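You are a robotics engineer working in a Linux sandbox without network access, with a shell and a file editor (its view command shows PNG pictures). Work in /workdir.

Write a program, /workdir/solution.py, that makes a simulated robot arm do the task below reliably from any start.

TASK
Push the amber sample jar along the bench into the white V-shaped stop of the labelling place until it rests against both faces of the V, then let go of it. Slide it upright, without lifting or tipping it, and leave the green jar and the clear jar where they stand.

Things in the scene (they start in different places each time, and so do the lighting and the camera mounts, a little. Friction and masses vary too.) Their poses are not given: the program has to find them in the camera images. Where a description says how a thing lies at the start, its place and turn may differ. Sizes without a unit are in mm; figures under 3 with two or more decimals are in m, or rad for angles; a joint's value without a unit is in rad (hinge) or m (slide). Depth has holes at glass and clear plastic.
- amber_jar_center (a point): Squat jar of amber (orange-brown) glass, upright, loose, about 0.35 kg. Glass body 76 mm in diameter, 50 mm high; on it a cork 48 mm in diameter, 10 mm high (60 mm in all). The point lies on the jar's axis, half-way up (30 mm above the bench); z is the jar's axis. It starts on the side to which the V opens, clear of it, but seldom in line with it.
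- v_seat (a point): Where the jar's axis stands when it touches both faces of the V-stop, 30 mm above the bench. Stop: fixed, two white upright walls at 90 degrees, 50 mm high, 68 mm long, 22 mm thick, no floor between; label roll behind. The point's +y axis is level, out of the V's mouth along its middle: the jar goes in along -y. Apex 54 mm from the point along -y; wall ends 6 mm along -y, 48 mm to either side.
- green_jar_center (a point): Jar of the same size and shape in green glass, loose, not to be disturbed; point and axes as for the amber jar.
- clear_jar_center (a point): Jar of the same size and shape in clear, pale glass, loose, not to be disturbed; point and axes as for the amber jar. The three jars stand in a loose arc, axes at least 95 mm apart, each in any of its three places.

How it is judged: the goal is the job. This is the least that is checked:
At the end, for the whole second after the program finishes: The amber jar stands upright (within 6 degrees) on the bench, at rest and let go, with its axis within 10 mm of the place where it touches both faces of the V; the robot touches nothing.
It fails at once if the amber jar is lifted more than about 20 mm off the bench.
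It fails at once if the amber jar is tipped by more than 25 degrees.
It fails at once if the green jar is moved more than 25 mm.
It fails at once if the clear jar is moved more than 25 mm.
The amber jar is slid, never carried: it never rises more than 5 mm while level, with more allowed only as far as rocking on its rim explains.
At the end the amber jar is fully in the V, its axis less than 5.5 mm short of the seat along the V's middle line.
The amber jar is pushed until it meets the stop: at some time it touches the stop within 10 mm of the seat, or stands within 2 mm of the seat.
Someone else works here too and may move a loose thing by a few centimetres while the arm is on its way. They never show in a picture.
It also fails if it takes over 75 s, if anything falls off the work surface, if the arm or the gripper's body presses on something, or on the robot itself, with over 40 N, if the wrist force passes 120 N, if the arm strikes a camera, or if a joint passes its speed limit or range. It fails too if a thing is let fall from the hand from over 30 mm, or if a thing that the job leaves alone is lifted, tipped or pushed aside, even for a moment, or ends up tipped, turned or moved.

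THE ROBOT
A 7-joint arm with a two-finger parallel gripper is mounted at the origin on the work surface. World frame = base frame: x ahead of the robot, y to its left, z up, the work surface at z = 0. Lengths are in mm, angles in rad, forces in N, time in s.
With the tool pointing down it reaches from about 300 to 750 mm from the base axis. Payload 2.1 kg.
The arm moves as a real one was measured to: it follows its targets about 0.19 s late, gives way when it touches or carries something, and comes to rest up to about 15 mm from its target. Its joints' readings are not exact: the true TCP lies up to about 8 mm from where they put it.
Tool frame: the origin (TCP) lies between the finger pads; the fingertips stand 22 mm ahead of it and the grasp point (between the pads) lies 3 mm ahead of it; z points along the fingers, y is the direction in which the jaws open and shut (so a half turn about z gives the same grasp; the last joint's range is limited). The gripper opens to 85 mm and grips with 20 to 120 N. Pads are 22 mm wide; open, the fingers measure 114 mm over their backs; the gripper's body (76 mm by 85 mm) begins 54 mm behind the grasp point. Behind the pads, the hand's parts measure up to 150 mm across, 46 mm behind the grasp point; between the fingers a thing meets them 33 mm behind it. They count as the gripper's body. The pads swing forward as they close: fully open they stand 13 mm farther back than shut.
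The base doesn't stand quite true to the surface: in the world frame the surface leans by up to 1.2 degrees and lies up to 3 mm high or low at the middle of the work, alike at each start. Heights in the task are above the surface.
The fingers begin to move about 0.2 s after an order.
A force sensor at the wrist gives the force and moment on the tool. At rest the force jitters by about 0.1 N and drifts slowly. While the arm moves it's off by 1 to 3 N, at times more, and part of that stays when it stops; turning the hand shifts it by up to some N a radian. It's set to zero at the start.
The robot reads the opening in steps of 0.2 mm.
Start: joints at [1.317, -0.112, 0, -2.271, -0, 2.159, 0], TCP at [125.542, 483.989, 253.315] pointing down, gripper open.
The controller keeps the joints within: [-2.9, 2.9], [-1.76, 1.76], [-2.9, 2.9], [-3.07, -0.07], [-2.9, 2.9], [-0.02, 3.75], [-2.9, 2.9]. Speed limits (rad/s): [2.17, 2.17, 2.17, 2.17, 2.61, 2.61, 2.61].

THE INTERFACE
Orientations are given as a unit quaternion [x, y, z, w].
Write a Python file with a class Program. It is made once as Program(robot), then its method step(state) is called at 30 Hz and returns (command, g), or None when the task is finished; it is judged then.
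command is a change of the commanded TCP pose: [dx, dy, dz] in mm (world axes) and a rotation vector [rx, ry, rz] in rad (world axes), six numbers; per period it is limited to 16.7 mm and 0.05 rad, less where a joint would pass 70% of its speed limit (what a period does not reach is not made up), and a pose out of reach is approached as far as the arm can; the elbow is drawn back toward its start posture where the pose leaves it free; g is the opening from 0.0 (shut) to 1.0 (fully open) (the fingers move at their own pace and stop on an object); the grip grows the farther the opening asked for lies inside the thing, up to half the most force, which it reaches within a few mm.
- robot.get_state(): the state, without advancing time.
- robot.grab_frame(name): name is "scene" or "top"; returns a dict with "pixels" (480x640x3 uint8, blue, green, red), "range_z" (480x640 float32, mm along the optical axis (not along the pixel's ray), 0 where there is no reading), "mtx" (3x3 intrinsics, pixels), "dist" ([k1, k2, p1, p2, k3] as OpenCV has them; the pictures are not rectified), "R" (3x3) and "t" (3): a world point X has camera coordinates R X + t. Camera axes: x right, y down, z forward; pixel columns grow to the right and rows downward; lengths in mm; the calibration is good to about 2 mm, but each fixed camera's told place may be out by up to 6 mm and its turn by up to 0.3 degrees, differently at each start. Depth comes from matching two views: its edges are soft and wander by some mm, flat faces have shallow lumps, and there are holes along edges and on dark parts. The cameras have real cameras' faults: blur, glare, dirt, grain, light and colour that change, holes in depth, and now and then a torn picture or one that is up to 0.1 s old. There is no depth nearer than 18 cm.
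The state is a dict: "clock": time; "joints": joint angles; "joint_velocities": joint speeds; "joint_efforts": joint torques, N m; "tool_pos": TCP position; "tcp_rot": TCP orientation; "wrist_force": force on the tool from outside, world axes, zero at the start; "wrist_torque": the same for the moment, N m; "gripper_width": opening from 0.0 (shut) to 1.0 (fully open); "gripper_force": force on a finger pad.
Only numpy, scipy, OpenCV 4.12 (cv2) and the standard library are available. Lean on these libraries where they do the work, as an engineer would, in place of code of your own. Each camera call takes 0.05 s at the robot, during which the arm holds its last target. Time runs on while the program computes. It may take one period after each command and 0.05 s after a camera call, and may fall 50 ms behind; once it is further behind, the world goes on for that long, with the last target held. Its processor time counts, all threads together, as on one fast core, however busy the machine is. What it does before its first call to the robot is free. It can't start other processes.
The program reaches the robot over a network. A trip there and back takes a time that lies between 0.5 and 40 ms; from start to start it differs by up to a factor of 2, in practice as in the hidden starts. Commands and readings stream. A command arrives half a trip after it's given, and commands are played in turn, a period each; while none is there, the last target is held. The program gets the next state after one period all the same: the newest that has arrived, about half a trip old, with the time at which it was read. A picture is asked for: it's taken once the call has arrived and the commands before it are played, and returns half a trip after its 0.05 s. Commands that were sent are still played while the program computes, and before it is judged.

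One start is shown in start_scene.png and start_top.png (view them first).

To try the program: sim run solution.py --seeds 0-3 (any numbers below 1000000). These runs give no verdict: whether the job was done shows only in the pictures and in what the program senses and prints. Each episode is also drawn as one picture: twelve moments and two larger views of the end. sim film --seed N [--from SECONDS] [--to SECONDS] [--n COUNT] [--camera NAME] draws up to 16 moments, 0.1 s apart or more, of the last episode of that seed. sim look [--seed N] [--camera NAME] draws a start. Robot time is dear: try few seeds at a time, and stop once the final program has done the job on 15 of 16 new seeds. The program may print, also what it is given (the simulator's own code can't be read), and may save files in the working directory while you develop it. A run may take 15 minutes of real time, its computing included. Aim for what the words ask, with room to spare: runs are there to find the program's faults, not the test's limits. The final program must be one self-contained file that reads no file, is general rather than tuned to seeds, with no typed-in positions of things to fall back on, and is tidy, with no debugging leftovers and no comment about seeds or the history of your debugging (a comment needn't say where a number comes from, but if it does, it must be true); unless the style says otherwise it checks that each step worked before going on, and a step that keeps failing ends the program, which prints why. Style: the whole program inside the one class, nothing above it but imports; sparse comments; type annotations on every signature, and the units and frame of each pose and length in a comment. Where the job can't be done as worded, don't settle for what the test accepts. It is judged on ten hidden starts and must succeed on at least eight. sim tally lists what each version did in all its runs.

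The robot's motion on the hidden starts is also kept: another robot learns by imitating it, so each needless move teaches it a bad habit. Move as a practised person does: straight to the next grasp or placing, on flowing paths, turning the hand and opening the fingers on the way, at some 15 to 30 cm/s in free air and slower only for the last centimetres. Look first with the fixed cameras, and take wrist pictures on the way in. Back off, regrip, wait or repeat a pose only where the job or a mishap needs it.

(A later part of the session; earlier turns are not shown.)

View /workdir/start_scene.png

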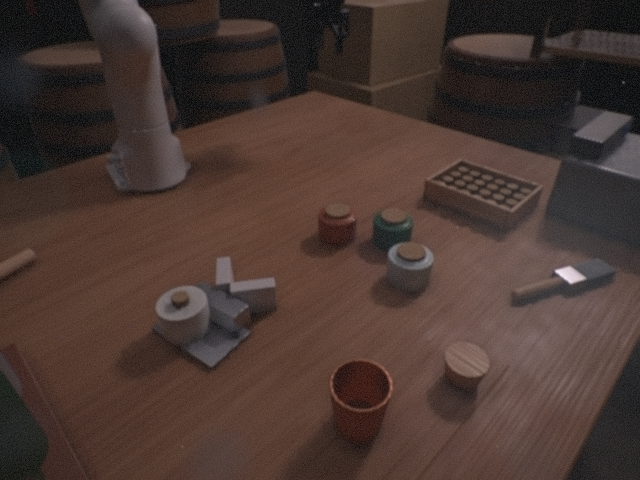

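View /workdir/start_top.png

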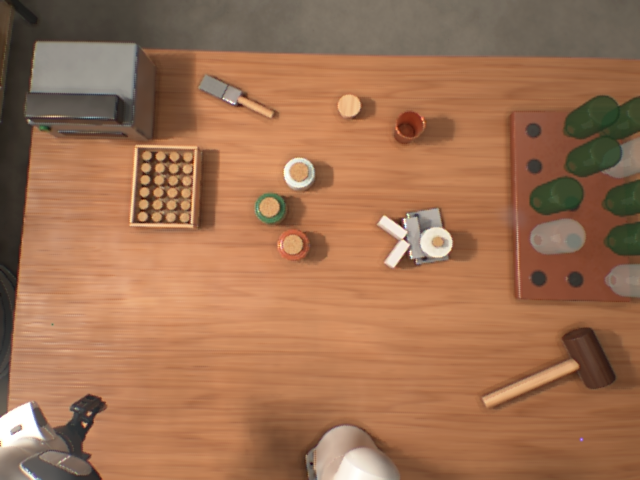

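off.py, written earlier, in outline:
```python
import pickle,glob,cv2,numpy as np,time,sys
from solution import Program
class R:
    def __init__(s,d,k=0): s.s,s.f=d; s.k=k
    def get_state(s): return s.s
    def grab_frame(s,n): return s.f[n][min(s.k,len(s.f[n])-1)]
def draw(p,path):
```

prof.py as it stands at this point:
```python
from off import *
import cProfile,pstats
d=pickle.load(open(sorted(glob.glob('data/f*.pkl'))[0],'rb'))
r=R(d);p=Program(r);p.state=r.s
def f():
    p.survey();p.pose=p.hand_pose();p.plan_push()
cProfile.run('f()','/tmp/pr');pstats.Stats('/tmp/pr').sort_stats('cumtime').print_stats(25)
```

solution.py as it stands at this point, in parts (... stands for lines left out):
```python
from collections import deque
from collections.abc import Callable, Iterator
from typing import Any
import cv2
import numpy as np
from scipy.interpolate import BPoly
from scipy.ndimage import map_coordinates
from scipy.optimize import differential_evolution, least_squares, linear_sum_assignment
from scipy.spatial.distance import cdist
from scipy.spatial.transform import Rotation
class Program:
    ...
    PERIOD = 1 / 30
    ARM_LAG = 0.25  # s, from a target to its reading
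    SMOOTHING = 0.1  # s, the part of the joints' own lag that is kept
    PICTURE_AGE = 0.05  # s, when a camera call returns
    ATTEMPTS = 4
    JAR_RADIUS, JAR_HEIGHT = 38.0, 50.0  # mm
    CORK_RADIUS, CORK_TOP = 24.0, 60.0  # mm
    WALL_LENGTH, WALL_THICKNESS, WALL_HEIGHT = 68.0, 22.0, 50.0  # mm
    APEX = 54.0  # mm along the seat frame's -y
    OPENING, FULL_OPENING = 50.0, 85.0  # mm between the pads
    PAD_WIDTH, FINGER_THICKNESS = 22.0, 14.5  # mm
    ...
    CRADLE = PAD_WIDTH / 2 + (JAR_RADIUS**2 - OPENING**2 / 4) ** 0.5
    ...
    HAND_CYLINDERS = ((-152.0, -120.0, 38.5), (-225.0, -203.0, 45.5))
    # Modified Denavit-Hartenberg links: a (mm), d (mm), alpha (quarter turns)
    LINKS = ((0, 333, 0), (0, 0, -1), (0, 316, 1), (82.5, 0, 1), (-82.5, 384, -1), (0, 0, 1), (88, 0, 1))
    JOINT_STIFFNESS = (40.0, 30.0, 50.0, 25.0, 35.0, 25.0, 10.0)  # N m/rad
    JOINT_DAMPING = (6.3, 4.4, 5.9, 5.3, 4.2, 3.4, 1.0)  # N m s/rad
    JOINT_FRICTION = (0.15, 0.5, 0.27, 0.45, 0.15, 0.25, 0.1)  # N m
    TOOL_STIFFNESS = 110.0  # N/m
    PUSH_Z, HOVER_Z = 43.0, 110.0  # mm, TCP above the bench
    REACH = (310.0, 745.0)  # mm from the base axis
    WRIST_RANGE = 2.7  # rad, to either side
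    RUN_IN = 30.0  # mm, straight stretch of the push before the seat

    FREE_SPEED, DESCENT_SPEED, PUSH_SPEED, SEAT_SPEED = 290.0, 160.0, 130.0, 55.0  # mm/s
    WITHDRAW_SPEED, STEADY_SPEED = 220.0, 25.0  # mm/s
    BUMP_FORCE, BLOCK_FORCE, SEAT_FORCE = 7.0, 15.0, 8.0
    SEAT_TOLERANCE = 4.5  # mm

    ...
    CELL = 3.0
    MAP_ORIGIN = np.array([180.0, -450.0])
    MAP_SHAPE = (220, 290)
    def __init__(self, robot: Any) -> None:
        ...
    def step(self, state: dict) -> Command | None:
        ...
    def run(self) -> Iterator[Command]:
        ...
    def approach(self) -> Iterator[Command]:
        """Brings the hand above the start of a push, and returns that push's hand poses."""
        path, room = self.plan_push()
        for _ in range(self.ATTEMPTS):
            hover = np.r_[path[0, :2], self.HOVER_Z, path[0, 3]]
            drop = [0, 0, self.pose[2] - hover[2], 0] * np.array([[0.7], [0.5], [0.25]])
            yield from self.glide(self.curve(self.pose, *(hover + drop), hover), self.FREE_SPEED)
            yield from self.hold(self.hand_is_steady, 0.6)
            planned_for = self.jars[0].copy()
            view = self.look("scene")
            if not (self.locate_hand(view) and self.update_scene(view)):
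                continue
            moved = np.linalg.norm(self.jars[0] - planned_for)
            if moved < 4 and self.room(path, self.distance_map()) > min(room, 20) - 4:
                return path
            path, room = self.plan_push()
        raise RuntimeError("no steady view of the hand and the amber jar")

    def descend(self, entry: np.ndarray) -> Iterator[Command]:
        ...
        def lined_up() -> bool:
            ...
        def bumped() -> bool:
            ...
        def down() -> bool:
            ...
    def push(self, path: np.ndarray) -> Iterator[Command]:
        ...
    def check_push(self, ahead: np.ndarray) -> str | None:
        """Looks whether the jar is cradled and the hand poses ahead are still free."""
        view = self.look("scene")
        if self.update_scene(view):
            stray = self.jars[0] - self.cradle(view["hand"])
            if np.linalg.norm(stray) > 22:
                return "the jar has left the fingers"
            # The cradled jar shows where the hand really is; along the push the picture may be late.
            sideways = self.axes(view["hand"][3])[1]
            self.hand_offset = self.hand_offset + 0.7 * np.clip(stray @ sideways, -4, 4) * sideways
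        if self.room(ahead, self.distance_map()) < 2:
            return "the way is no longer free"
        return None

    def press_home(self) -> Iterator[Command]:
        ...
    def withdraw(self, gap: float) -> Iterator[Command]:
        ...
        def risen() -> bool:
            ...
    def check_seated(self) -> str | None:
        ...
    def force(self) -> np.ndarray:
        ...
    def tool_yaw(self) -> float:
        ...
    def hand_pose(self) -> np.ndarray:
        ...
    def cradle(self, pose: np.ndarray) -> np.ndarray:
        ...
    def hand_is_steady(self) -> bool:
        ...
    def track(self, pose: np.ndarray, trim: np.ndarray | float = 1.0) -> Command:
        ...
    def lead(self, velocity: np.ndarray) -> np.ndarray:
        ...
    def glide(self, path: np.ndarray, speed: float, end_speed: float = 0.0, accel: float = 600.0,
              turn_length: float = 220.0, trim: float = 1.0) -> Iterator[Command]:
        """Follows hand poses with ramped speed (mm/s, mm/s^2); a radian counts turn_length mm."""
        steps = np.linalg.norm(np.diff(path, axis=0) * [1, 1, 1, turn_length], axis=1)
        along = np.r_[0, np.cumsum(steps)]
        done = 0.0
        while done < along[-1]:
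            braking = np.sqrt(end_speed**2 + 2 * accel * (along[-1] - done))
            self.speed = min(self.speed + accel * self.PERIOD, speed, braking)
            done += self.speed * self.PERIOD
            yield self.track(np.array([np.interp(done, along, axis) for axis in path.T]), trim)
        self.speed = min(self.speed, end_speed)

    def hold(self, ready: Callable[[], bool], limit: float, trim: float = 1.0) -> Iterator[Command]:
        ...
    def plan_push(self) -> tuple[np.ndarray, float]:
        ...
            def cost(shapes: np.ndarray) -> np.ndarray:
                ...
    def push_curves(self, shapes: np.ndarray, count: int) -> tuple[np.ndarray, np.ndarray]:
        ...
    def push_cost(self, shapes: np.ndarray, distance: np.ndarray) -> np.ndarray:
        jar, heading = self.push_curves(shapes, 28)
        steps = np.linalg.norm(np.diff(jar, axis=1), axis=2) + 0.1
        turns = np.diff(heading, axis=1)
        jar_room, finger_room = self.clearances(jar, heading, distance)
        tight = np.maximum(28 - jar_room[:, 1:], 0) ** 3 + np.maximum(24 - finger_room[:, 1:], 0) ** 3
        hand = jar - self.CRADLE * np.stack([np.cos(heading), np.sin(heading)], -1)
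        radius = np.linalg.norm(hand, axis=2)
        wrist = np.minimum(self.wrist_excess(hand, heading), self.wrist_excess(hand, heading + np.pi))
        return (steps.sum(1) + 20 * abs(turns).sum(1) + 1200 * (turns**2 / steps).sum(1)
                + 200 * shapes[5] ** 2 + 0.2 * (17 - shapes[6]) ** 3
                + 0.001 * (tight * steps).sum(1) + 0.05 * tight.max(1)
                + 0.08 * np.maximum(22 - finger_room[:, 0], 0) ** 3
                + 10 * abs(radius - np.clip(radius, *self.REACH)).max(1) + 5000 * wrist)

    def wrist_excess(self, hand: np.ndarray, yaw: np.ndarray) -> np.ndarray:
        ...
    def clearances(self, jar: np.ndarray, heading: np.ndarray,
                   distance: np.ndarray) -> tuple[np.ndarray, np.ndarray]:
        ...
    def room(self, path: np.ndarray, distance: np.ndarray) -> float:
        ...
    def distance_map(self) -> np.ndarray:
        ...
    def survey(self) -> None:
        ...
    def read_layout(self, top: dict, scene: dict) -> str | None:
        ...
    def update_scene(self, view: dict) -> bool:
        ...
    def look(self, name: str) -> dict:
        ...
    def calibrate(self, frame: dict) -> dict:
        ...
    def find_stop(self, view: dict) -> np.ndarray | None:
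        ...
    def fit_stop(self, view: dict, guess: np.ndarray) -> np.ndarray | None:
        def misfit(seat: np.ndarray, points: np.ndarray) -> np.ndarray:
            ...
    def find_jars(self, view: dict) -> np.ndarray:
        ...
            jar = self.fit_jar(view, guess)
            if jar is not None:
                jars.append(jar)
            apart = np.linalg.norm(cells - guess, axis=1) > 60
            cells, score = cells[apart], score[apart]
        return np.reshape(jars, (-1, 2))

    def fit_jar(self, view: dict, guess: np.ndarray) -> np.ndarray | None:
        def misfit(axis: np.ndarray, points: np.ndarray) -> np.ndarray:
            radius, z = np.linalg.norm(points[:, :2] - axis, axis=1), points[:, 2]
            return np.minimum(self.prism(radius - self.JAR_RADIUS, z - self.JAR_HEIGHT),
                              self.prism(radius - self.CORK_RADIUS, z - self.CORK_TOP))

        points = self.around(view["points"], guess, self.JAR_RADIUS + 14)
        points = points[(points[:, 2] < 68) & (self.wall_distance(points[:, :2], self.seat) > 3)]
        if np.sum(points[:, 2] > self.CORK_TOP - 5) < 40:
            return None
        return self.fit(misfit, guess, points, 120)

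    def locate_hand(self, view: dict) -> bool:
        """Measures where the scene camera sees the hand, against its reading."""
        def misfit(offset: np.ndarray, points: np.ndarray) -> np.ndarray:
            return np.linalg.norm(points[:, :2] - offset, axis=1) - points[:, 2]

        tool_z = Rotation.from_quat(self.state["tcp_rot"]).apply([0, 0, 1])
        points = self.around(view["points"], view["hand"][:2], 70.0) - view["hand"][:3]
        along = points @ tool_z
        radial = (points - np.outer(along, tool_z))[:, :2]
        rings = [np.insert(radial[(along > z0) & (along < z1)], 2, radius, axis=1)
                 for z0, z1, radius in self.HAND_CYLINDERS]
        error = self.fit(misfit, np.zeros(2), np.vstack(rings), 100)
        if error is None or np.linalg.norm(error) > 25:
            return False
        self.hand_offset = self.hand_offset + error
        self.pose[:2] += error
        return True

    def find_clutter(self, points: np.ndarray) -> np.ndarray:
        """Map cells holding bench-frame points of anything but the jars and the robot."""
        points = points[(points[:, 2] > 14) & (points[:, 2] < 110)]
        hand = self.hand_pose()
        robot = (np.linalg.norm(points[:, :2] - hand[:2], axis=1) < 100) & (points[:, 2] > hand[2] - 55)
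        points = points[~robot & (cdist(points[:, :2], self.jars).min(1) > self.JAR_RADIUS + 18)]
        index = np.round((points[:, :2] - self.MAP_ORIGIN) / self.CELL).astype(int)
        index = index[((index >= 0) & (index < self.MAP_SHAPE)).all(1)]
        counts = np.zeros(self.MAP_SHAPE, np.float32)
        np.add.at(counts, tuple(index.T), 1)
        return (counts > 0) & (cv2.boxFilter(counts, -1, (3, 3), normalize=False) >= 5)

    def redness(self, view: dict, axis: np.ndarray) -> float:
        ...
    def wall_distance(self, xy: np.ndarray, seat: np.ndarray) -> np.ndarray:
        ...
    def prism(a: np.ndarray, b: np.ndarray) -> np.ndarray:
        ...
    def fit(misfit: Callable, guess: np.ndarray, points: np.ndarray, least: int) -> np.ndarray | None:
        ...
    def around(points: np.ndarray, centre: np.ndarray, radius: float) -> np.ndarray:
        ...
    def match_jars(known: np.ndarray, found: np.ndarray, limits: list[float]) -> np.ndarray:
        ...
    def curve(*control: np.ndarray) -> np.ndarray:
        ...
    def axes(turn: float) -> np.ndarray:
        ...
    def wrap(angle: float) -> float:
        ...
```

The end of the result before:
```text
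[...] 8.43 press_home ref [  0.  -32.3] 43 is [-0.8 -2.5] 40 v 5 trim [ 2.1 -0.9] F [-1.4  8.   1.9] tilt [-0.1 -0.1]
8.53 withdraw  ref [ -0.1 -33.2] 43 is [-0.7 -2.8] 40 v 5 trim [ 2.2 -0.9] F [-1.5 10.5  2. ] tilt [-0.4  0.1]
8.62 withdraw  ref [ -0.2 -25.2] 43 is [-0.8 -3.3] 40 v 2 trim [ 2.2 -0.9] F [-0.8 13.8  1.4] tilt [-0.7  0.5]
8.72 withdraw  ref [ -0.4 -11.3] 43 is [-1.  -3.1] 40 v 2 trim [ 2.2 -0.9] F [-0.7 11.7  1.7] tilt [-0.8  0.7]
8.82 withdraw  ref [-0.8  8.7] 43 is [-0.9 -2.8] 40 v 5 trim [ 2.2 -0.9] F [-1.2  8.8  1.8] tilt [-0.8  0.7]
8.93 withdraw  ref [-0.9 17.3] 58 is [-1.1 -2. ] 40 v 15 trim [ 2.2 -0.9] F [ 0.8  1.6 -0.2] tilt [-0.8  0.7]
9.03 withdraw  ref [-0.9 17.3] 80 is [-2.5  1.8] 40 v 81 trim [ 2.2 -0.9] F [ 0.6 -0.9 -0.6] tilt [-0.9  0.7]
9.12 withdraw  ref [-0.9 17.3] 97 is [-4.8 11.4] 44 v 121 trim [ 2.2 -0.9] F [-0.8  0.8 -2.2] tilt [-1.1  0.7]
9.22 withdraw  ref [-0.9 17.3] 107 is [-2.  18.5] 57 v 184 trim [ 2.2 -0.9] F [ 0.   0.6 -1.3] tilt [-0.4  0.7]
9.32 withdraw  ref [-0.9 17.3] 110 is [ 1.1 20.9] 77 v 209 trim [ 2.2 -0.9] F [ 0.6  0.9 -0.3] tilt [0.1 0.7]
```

```bash
cd /workdir; cat > hf.py <<'E'
import pickle,sys,glob,numpy as np
from off import *
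from scipy.spatial.transform import Rotation as Rot
class Q:
    def grab_frame(s,n): return s.f
    def get_state(s): return s.s
for f in sys.argv[1:]:
    log,fr=pickle.load(open(f,'rb')); q=Q();p=Program(q);p.seat=log[-1]['seat'];print(f)
    T=np.array([l['st']['clock'] for l in log]+[99]);X=np.array([l['st']['tool_pos'] for l in log]);X=np.vstack([X,X[-1]])
    for n,q.f,q.s in fr[1:]:
        p.state=q.s;v=p.look(n)
        if q.s['clock']<1: p.bench=p.cameras['scene']['plane'];continue
        t=q.s['clock']-0.05;i=np.searchsorted(T,t)-1;a=log[i]['st'];w=(t-a['clock'])/(q.s['clock']-a['clock'])
        x=a['tool_pos']*(1-w)+w*q.s['tool_pos'];vel=(q.s['tool_pos']-a['tool_pos'])/(q.s['clock']-a['clock'])
        v['hand'][:2]=x[:2];o=[]
        for cyl in (Program.HAND_CYLINDERS,Program.HAND_CYLINDERS[:1],Program.HAND_CYLINDERS[1:]):
            p.HAND_CYLINDERS=cyl;p.hand_offset=np.zeros(2);ok=p.locate_hand(v);o.append(p.hand_offset if ok else None)
        l=log[i];p.flip=l['flip'];j=p.fit_jar(v,p.cradle(v['hand'])) if l['ph']=='push' else None
        tz=[np.degrees(Rot.from_quat(s['tcp_rot']).apply([0,0,1])[:2]) for s in (a,q.s)]
        print(' %.2f %-9s'%(t,l['ph']),*o,'v',vel,'yaw %.0f'%np.degrees(v['hand'][3]),'jar-cradle',None if j is None else j-p.cradle(v['hand']),'dtilt',tz[1]-tz[0])
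E
python3 hf.py data/r*.pkl old/r*.pkl
```

```text
data/r544_-89.pkl
 2.56 approach  [-5.1 -2.9] [-5.5 -3.1] [-4.8 -2.5] v [  -7.9  -10.2 -171.5] yaw -9 jar-cradle None dtilt [-0.2 -0.3]
 5.72 push      [-4.7  1.5] [-4.3  1.1] [-5.1  2. ] v [ 54.5 -64.9   1.5] yaw -75 jar-cradle [-5.7  0.6] dtilt [ 0. -0.]
 9.80 withdraw  [-3.5  2.9] [-2.6  1.8] [-4.2  3.5] v [  7.9   5.9 149.9] yaw -88 jar-cradle None dtilt [0.3 0.1]
data/r624_-22.pkl
 2.94 descend   [-7.9  4.5] [-8.4  4.3] [-7.5  4.8] v [ -11.1   26.6 -151.7] yaw 70 jar-cradle None dtilt [-0.1  0. ]
 5.67 push      [-7.1  6.3] [-6.8  6.5] [-7.5  6. ] v [-83.  -68.6  -0.9] yaw 63 jar-cradle [-9.2  6.5] dtilt [-0.1  0. ]
 9.43 -         [-7.7  6.4] [-6.8  5.7] [-8.   7.1] v [  4.3  -1.1 144.2] yaw 111 jar-cradle None dtilt [ 0.1 -0. ]
data/r636_-107.pkl
 3.09 approach  [-7.5  0.5] [-7.6  0.5] [-7.6  0.2] v [  -4.3   11.9 -146.6] yaw -10 jar-cradle None dtilt [-0.2 -0.2]
 4.08 descend   [-9.3  3.2] [-9.4  2.3] [-9.  4.] v [10.8 -8.8  4.9] yaw 14 jar-cradle None dtilt [0. 0.]
 7.04 push      [-7.8  3.6] [-8.4  2.7] [-7.2  4.5] v [ 35.2 -73.6   1.4] yaw -77 jar-cradle [-2.9  1.8] dtilt [ 0.  -0.1]
 10.30 -         [-7.1  3.2] [-6.6  2.5] [-7.5  3.8] v [  2.2   2.3 122.6] yaw -81 jar-cradle None dtilt [0.1 0. ]
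old/r544_-89.pkl
 2.48 descend   [-4.7 -2.2] [-5.3 -2.9] [-4.1 -1.2] v [   2.6    3.1 -172.6] yaw -8 jar-cradle None dtilt [-0.1 -0.2]
 5.71 push      [-4.   1.4] [-3.5  1.2] [-4.6  1.5] v [ 56.  -66.5   1.7] yaw -75 jar-cradle [-5.6  1.3] dtilt [ 0. -0.]
 9.69 withdraw  [-3.5  3.2] [-2.6  2.5] [-4.4  3.9] v [  3.5   5.4 134.2] yaw -88 jar-cradle None dtilt [0.2 0.1]
old/r565_-16.pkl
 2.77 descend   [-3.7  0.5] [-3.   0.3] [-4.4  0.7] v [  75.5  -42.1 -145. ] yaw 38 jar-cradle None dtilt [-0.1 -0.1]
 5.66 push      [-3.9  2. ] [-3.7  1. ] [-3.8  2.9] v [-20.7 -82.9   0.2] yaw 96 jar-cradle [-6.7  0.9] dtilt [-0.  0.]
 8.48 -         [-3.5  2.8] [-2.9  1.3] [-3.8  3.6] v [ 17.3   2.4 112. ] yaw 113 jar-cradle None dtilt [ 0.3 -0. ]
old/r597_-181.pkl
 2.58 descend   [-3.4 -2.3] [-4.6 -1.9] [-2.8 -2.8] v [  69.6  -46.1 -143.1] yaw 98 jar-cradle None dtilt [-0.1 -0.2]
 5.40 push      [-4.5  0.1] [-5.7 -0.7] [-3.3  0.6] v [  45.5 -117.1   12.3] yaw 106 jar-cradle [-6.1  1.7] dtilt [0.1 0. ]
 9.17 -         [-3.9  0.7] [-3.6  0.6] [-4.2  0.9] v [ 6.9  9.2 84.1] yaw 69 jar-cradle None dtilt [ 0.1 -0. ]
old/r624_-22.pkl
 2.82 descend   [-7.7  4.1] [-7.8  3.7] [-7.6  4.3] v [   8.3   26.3 -181.4] yaw 69 jar-cradle None dtilt [-0.3 -0. ]
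 5.48 push      [-7.7  6. ] [-7.6  5.9] [-7.6  6.1] v [-87.8 -77.5  -1.1] yaw 62 jar-cradle [-9.5  6.4] dtilt [-0.1  0. ]
 9.27 -         [-7.4  6.3] [-6.5  5.8] [-8.1  7. ] v [ -3.7  -1.2 116.1] yaw 112 jar-cradle None dtilt [ 0.1 -0. ]
old/r636_-107.pkl
 3.01 approach  [-8.2  0.3] [-8.   0.5] [-8.2  0. ] v [  10.    21.1 -158.6] yaw -9 jar-cradle None dtilt [-0.2 -0.2]
 3.93 descend   [-7.8  1.9] [-7.3  1.4] [-7.8  2.4] v [  4.  -17.9  -1.9] yaw 14 jar-cradle None dtilt [-0.  0.]
 6.90 push      [-7.9  3.4] [-8.5  2.3] [-7.6  3.9] v [ 36.3 -74.9  -0.2] yaw -77 jar-cradle [-7.9  4.5] dtilt [ 0.  -0.1]
 10.12 approach  [-7.1  3.4] [-6.7  2.5] [-7.5  4.1] v [  1.4   2.5 123.4] yaw -81 jar-cradle None dtilt [0.1 0. ]
 10.18 approach  [-6.7  3.4] [-6.2  2.7] [-7.4  3.8] v [-1.1  1.6 99.6] yaw -81 jar-cradle None dtilt [ 0.2 -0. ]
 10.23 approach  [-6.6  3.2] [-6.4  2.7] [-7.   3.3] v [-3.1  1.2 79.8] yaw -81 jar-cradle None dtilt [ 0.2 -0. ]
 10.29 approach  [-6.6  2.8] [-6.3  2.5] [-7.   3.1] v [-4.9  0.7 59.4] yaw -81 jar-cradle None dtilt [ 0.2 -0. ]
 10.45 descend   [-7.2  3.1] [-6.9  3. ] [-7.7  3.1] v [-17.2  -4.2 -15.1] yaw -81 jar-cradle None dtilt [-0.1 -0. ]
 13.08 -         [-6.9  3.5] [-5.2  2.4] [-7.5  4.1] v [  1.5   1.2 115.2] yaw -81 jar-cradle None dtilt [0.1 0. ]
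old/r642_-134.pkl
 3.12 approach  [-9.   1.8] [-9.6  1.2] [-8.5  2.3] v [  16.1   26.2 -170.8] yaw 85 jar-cradle None dtilt [-0.3 -0.1]
 5.48 push      [-9.1  2.5] [-8.3  1.7] [-9.3  3.4] v [ -23.6 -127.9    0.8] yaw 83 jar-cradle [-9.8  2.9] dtilt [-0.  0.]
 8.07 withdraw  [-8.7  3.4] [-7.4  2. ] [-8.6  4.5] v [  1.5   1.8 128.1] yaw 70 jar-cradle None dtilt [ 0.1 -0. ]
```

```bash
cd /workdir; python3 - <<'E'
s=open('solution.py').read()
def rep(a,b):
    global s
    assert s.count(a)==1,a
    s=s.replace(a,b)
def between(a,b,new):
    global s
    i=s.index(a); j=s.index(b,i); s=s[:i]+new+s[j:]
between('        steps = np.linalg.norm(np.diff(path, axis=0) * [1, 1, 1, turn','            done += self','''        moves = np.diff(path, axis=0) * [1, 1, 1, turn_length]
        steps = np.linalg.norm(moves, axis=1) + 1e-9
        along = np.r_[0, np.cumsum(steps)]
        bends = np.linalg.norm(np.diff(moves / steps[:, None], axis=0), axis=1)
        radii = (steps[1:] + steps[:-1]) / 2 / (bends + 1e-9)
        limits = np.r_[np.maximum(1.3 * accel * radii, 60.0**2), end_speed**2]  # squared speeds
        done = 0.0
        while done < along[-1]:
            left = along[1:] - done
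            braking = np.sqrt((limits + 2 * accel * left)[left > 0].min())
            self.speed = min(self.speed + accel * self.PERIOD, speed, braking)
''')
rep('np.array([[0.7], [0.5], [0.25]])','np.array([[0.85], [0.6], [0.3]])')
between('''        if self.update_scene(view):
            stray''','        if self.room(ahead','''        seen = self.update_scene(view)
        if seen and np.linalg.norm(self.jars[0] - self.cradle(view["hand"])) > 22:
            return "the jar has left the fingers"
        error = self.hand_error(view)
        if error is not None:
            # Along the motion a late picture would mislead, so only the sideways part is used.
            sideways = self.axes(view["hand"][3])[1]
            self.hand_offset = self.hand_offset + np.clip(error @ sideways, -4, 4) * sideways
''')
rep('''            if not (self.locate_hand(view) and self.update_scene(view)):
                continue
''','''            error = self.hand_error(view)
            if error is None or not self.update_scene(view):
                continue
            self.hand_offset = self.hand_offset + error
            self.pose[:2] += error
''')
rep('''    def locate_hand(self, view: dict) -> bool:
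        """Measures where the scene camera sees the hand, against its reading."""''','''    def hand_error(self, view: dict) -> np.ndarray | None:
        """Bench xy from where the hand is thought to be to where the scene camera sees it."""''')
between('        if error is None or np.linalg.norm(error) > 25','    def find_clutter','''        return error if error is not None and np.linalg.norm(error) < 25 else None

''')
rep('''                + 200 * shapes[5] ** 2''','''                + 400 * np.maximum(abs(turns) - steps / self.TURN_RADIUS, 0).sum(1)
                + 200 * shapes[5] ** 2''')
rep('''    RUN_IN = 30.0''','''    TURN_RADIUS = 55.0  # mm; in a much tighter bend the jar rolls out of the fingers
    RUN_IN = 30.0''')
rep('PUSH_Z, HOVER_Z = 43.0','PUSH_Z, HOVER_Z = 46.0')
open('solution.py','w').write(s)
t=open('tail.py').read()
i=t.index('    def locate_hand');j=t.index('    def fit_jar')
t=t[:i]+'''    def hand_error(s,v):
        r=super().hand_error(v); s.say('hand',r,'at',v['hand']-s.pose); return r
'''+t[j:]
open('tail.py','w').write(t)
E
cat > pl.py <<'E'
from off import *
import solution,scipy.optimize as so
from multiprocessing import Pool
d=pickle.load(open(sorted(glob.glob('data/f*.pkl'))[0],'rb'))
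r=R(d);p=Program(r);p.state=r.s;p.survey();p.pose=p.hand_pose()
base=p.clutter['top']|p.clutter['scene'];C=p.cells.reshape(-1,2)
A=p.axes(p.seat[2]);loc=(C-p.seat[:2])@A.T;own=(np.linalg.norm(loc-[0,-90],axis=1)<125)&base.ravel()&(C[:,1]>-385);VL=loc[own];base=base&~own.reshape(base.shape)
def layout(k):
    g=np.random.default_rng(k)
    while True:
        seat=np.array([g.uniform(440,700),g.uniform(-220,-15),g.uniform(-.42,.42)])
        J=np.c_[np.array([440,555,665])+g.uniform(-65,45,3),g.uniform(30,280,3)][g.permutation(3)]
        if solution.cdist(J,J)[np.triu_indices(3,1)].min()<95 or solution.cdist(J,[seat[:2]]).min()<115 or solution.cdist(J,C[base.ravel()]).min()<60 or ((J-seat[:2])@p.axes(seat[2])[1]).min()<60: continue
        break
    m=base.copy();ix=np.round((VL@p.axes(seat[2])+seat[:2]-p.MAP_ORIGIN)/3).astype(int);m[ix[:,0].clip(0,219),ix[:,1].clip(0,289)]=True
    p.seat,p.jars,p.clutter=seat,J,{'top':m}
DE=so.differential_evolution
def one(k):
    layout(k);out=[]
    for big in (0,1):
        def de(*a,**kw):
            if big: kw.update(popsize=40,maxiter=200,tol=1e-4,strategy='rand1bin',rng=1)
            global res;res=DE(*a,**kw);return res
        solution.differential_evolution=de;t=time.process_time()
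        try: path,room=p.plan_push()
        except RuntimeError: path,room=None,-1
        j,h=p.push_curves(res.x[:,None],80);rad=(np.linalg.norm(np.diff(j[0],axis=0),axis=1)/(abs(np.diff(h[0]))+1e-9)).min()
        out+=[res.fun,room,rad,res.x[5],res.x[6],time.process_time()-t]
        if not big: im=draw(p,path if path is not None else np.zeros((0,4)))
    return [k]+out,im
if __name__=='__main__':
    with Pool(4) as P: o=P.map(one,range(200))
    M=np.array([a for a,b in o]);np.set_printoptions(precision=2)
    print('room pct',np.percentile(M[:,2],[0,1,5,10,50]),'best',np.percentile(M[:,8],[0,1,5,10,50]));print('rad',np.percentile(M[:,3],[0,1,5,10,50]),'subopt',np.percentile(M[:,1]/M[:,7],[50,90,95,99,100]),'t',M[:,6].mean(),M[:,6].max())
    w=list(np.argsort(M[:,2])[:8])+list(np.argsort(M[:,3])[:4])+list(np.argsort(-M[:,1]/M[:,7])[:4]);print(M[w]);sheet([o[i][1] for i in w])
E
export OMP_NUM_THREADS=1 OPENBLAS_NUM_THREADS=1; time python3 pl.py
```

View /workdir/m.png

```text
room pct [-1.   -1.   10.45 15.95 24.75] best [-1.   -1.   10.44 15.85 24.63]
rad [ 1.44  2.86 22.98 38.86 62.38] subopt [1.   1.   1.01 1.02 1.03] t 0.21595296244000095 0.560791119000001
[[  58.   1995.41   -1.      3.5    -0.04   15.82    0.09 1993.17   -1.      3.24   -0.03   15.59    1.25]
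 [  37.   7161.57   -1.     11.64   -0.16   16.64    0.56 7075.5    -1.     14.29   -0.38   15.85    6.11]
 [  69.   2430.92   -1.      1.44    0.13   16.17    0.28 2429.55   -1.      1.44    0.12   15.59    3.21]
 [ 153.   2511.41   -1.     48.47    0.34   15.68    0.28 2484.83   -1.     47.71    0.23   15.49    3.67]
 [ 160.   2467.69   -1.      2.86    0.07   15.83    0.19 2465.81   -1.      2.84    0.11   15.46    3.44]
 [ 191.   5857.42   -1.      2.72   -0.02   15.32    0.25 5856.02   -1.      2.72   -0.     15.85    3.01]
 [ 112.   1692.67    5.06    7.43   -0.14   16.01    0.29 1690.25    5.02    7.53   -0.11   15.7     2.59]
 [  61.    944.18    5.08    6.47   -0.02   16.03    0.18  942.      5.09    6.33   -0.05   15.71    3.06]
 [  69.   2430.92   -1.      1.44    0.13   16.17    0.28 2429.55   -1.      1.44    0.12   15.59    3.21]
 [ 191.   5857.42   -1.      2.72   -0.02   15.32    0.25 5856.02   -1.      2.72   -0.     15.85    3.01]
 [ 160.   2467.69   -1.      2.86    0.07   15.83    0.19 2465.81   -1.      2.84    0.11   15.46    3.44]
 [  58.   1995.41   -1.      3.5    -0.04   15.82    0.09 1993.17   -1.      3.24   -0.03   15.59    1.25]
 [ 194.    342.98   17.02   51.94   -0.     13.57    0.27  332.95   19.32   52.77   -0.2    15.71    5.26]
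 [ 133.    597.29   16.     54.64   -0.11   15.68    0.19  584.91   16.6    56.03   -0.1    15.77    3.13]
 [  42.    488.63   16.6    52.64    0.23   15.98    0.22  480.31   16.7    53.7    -0.27   15.63    3.93]
 [ 192.    581.61   13.12   30.73   -0.05   16.21    0.18  573.54   13.59   21.16   -0.06   15.73    3.59]]

real	2m50.792s
user	10m12.981s
sys	0m1.350s
```

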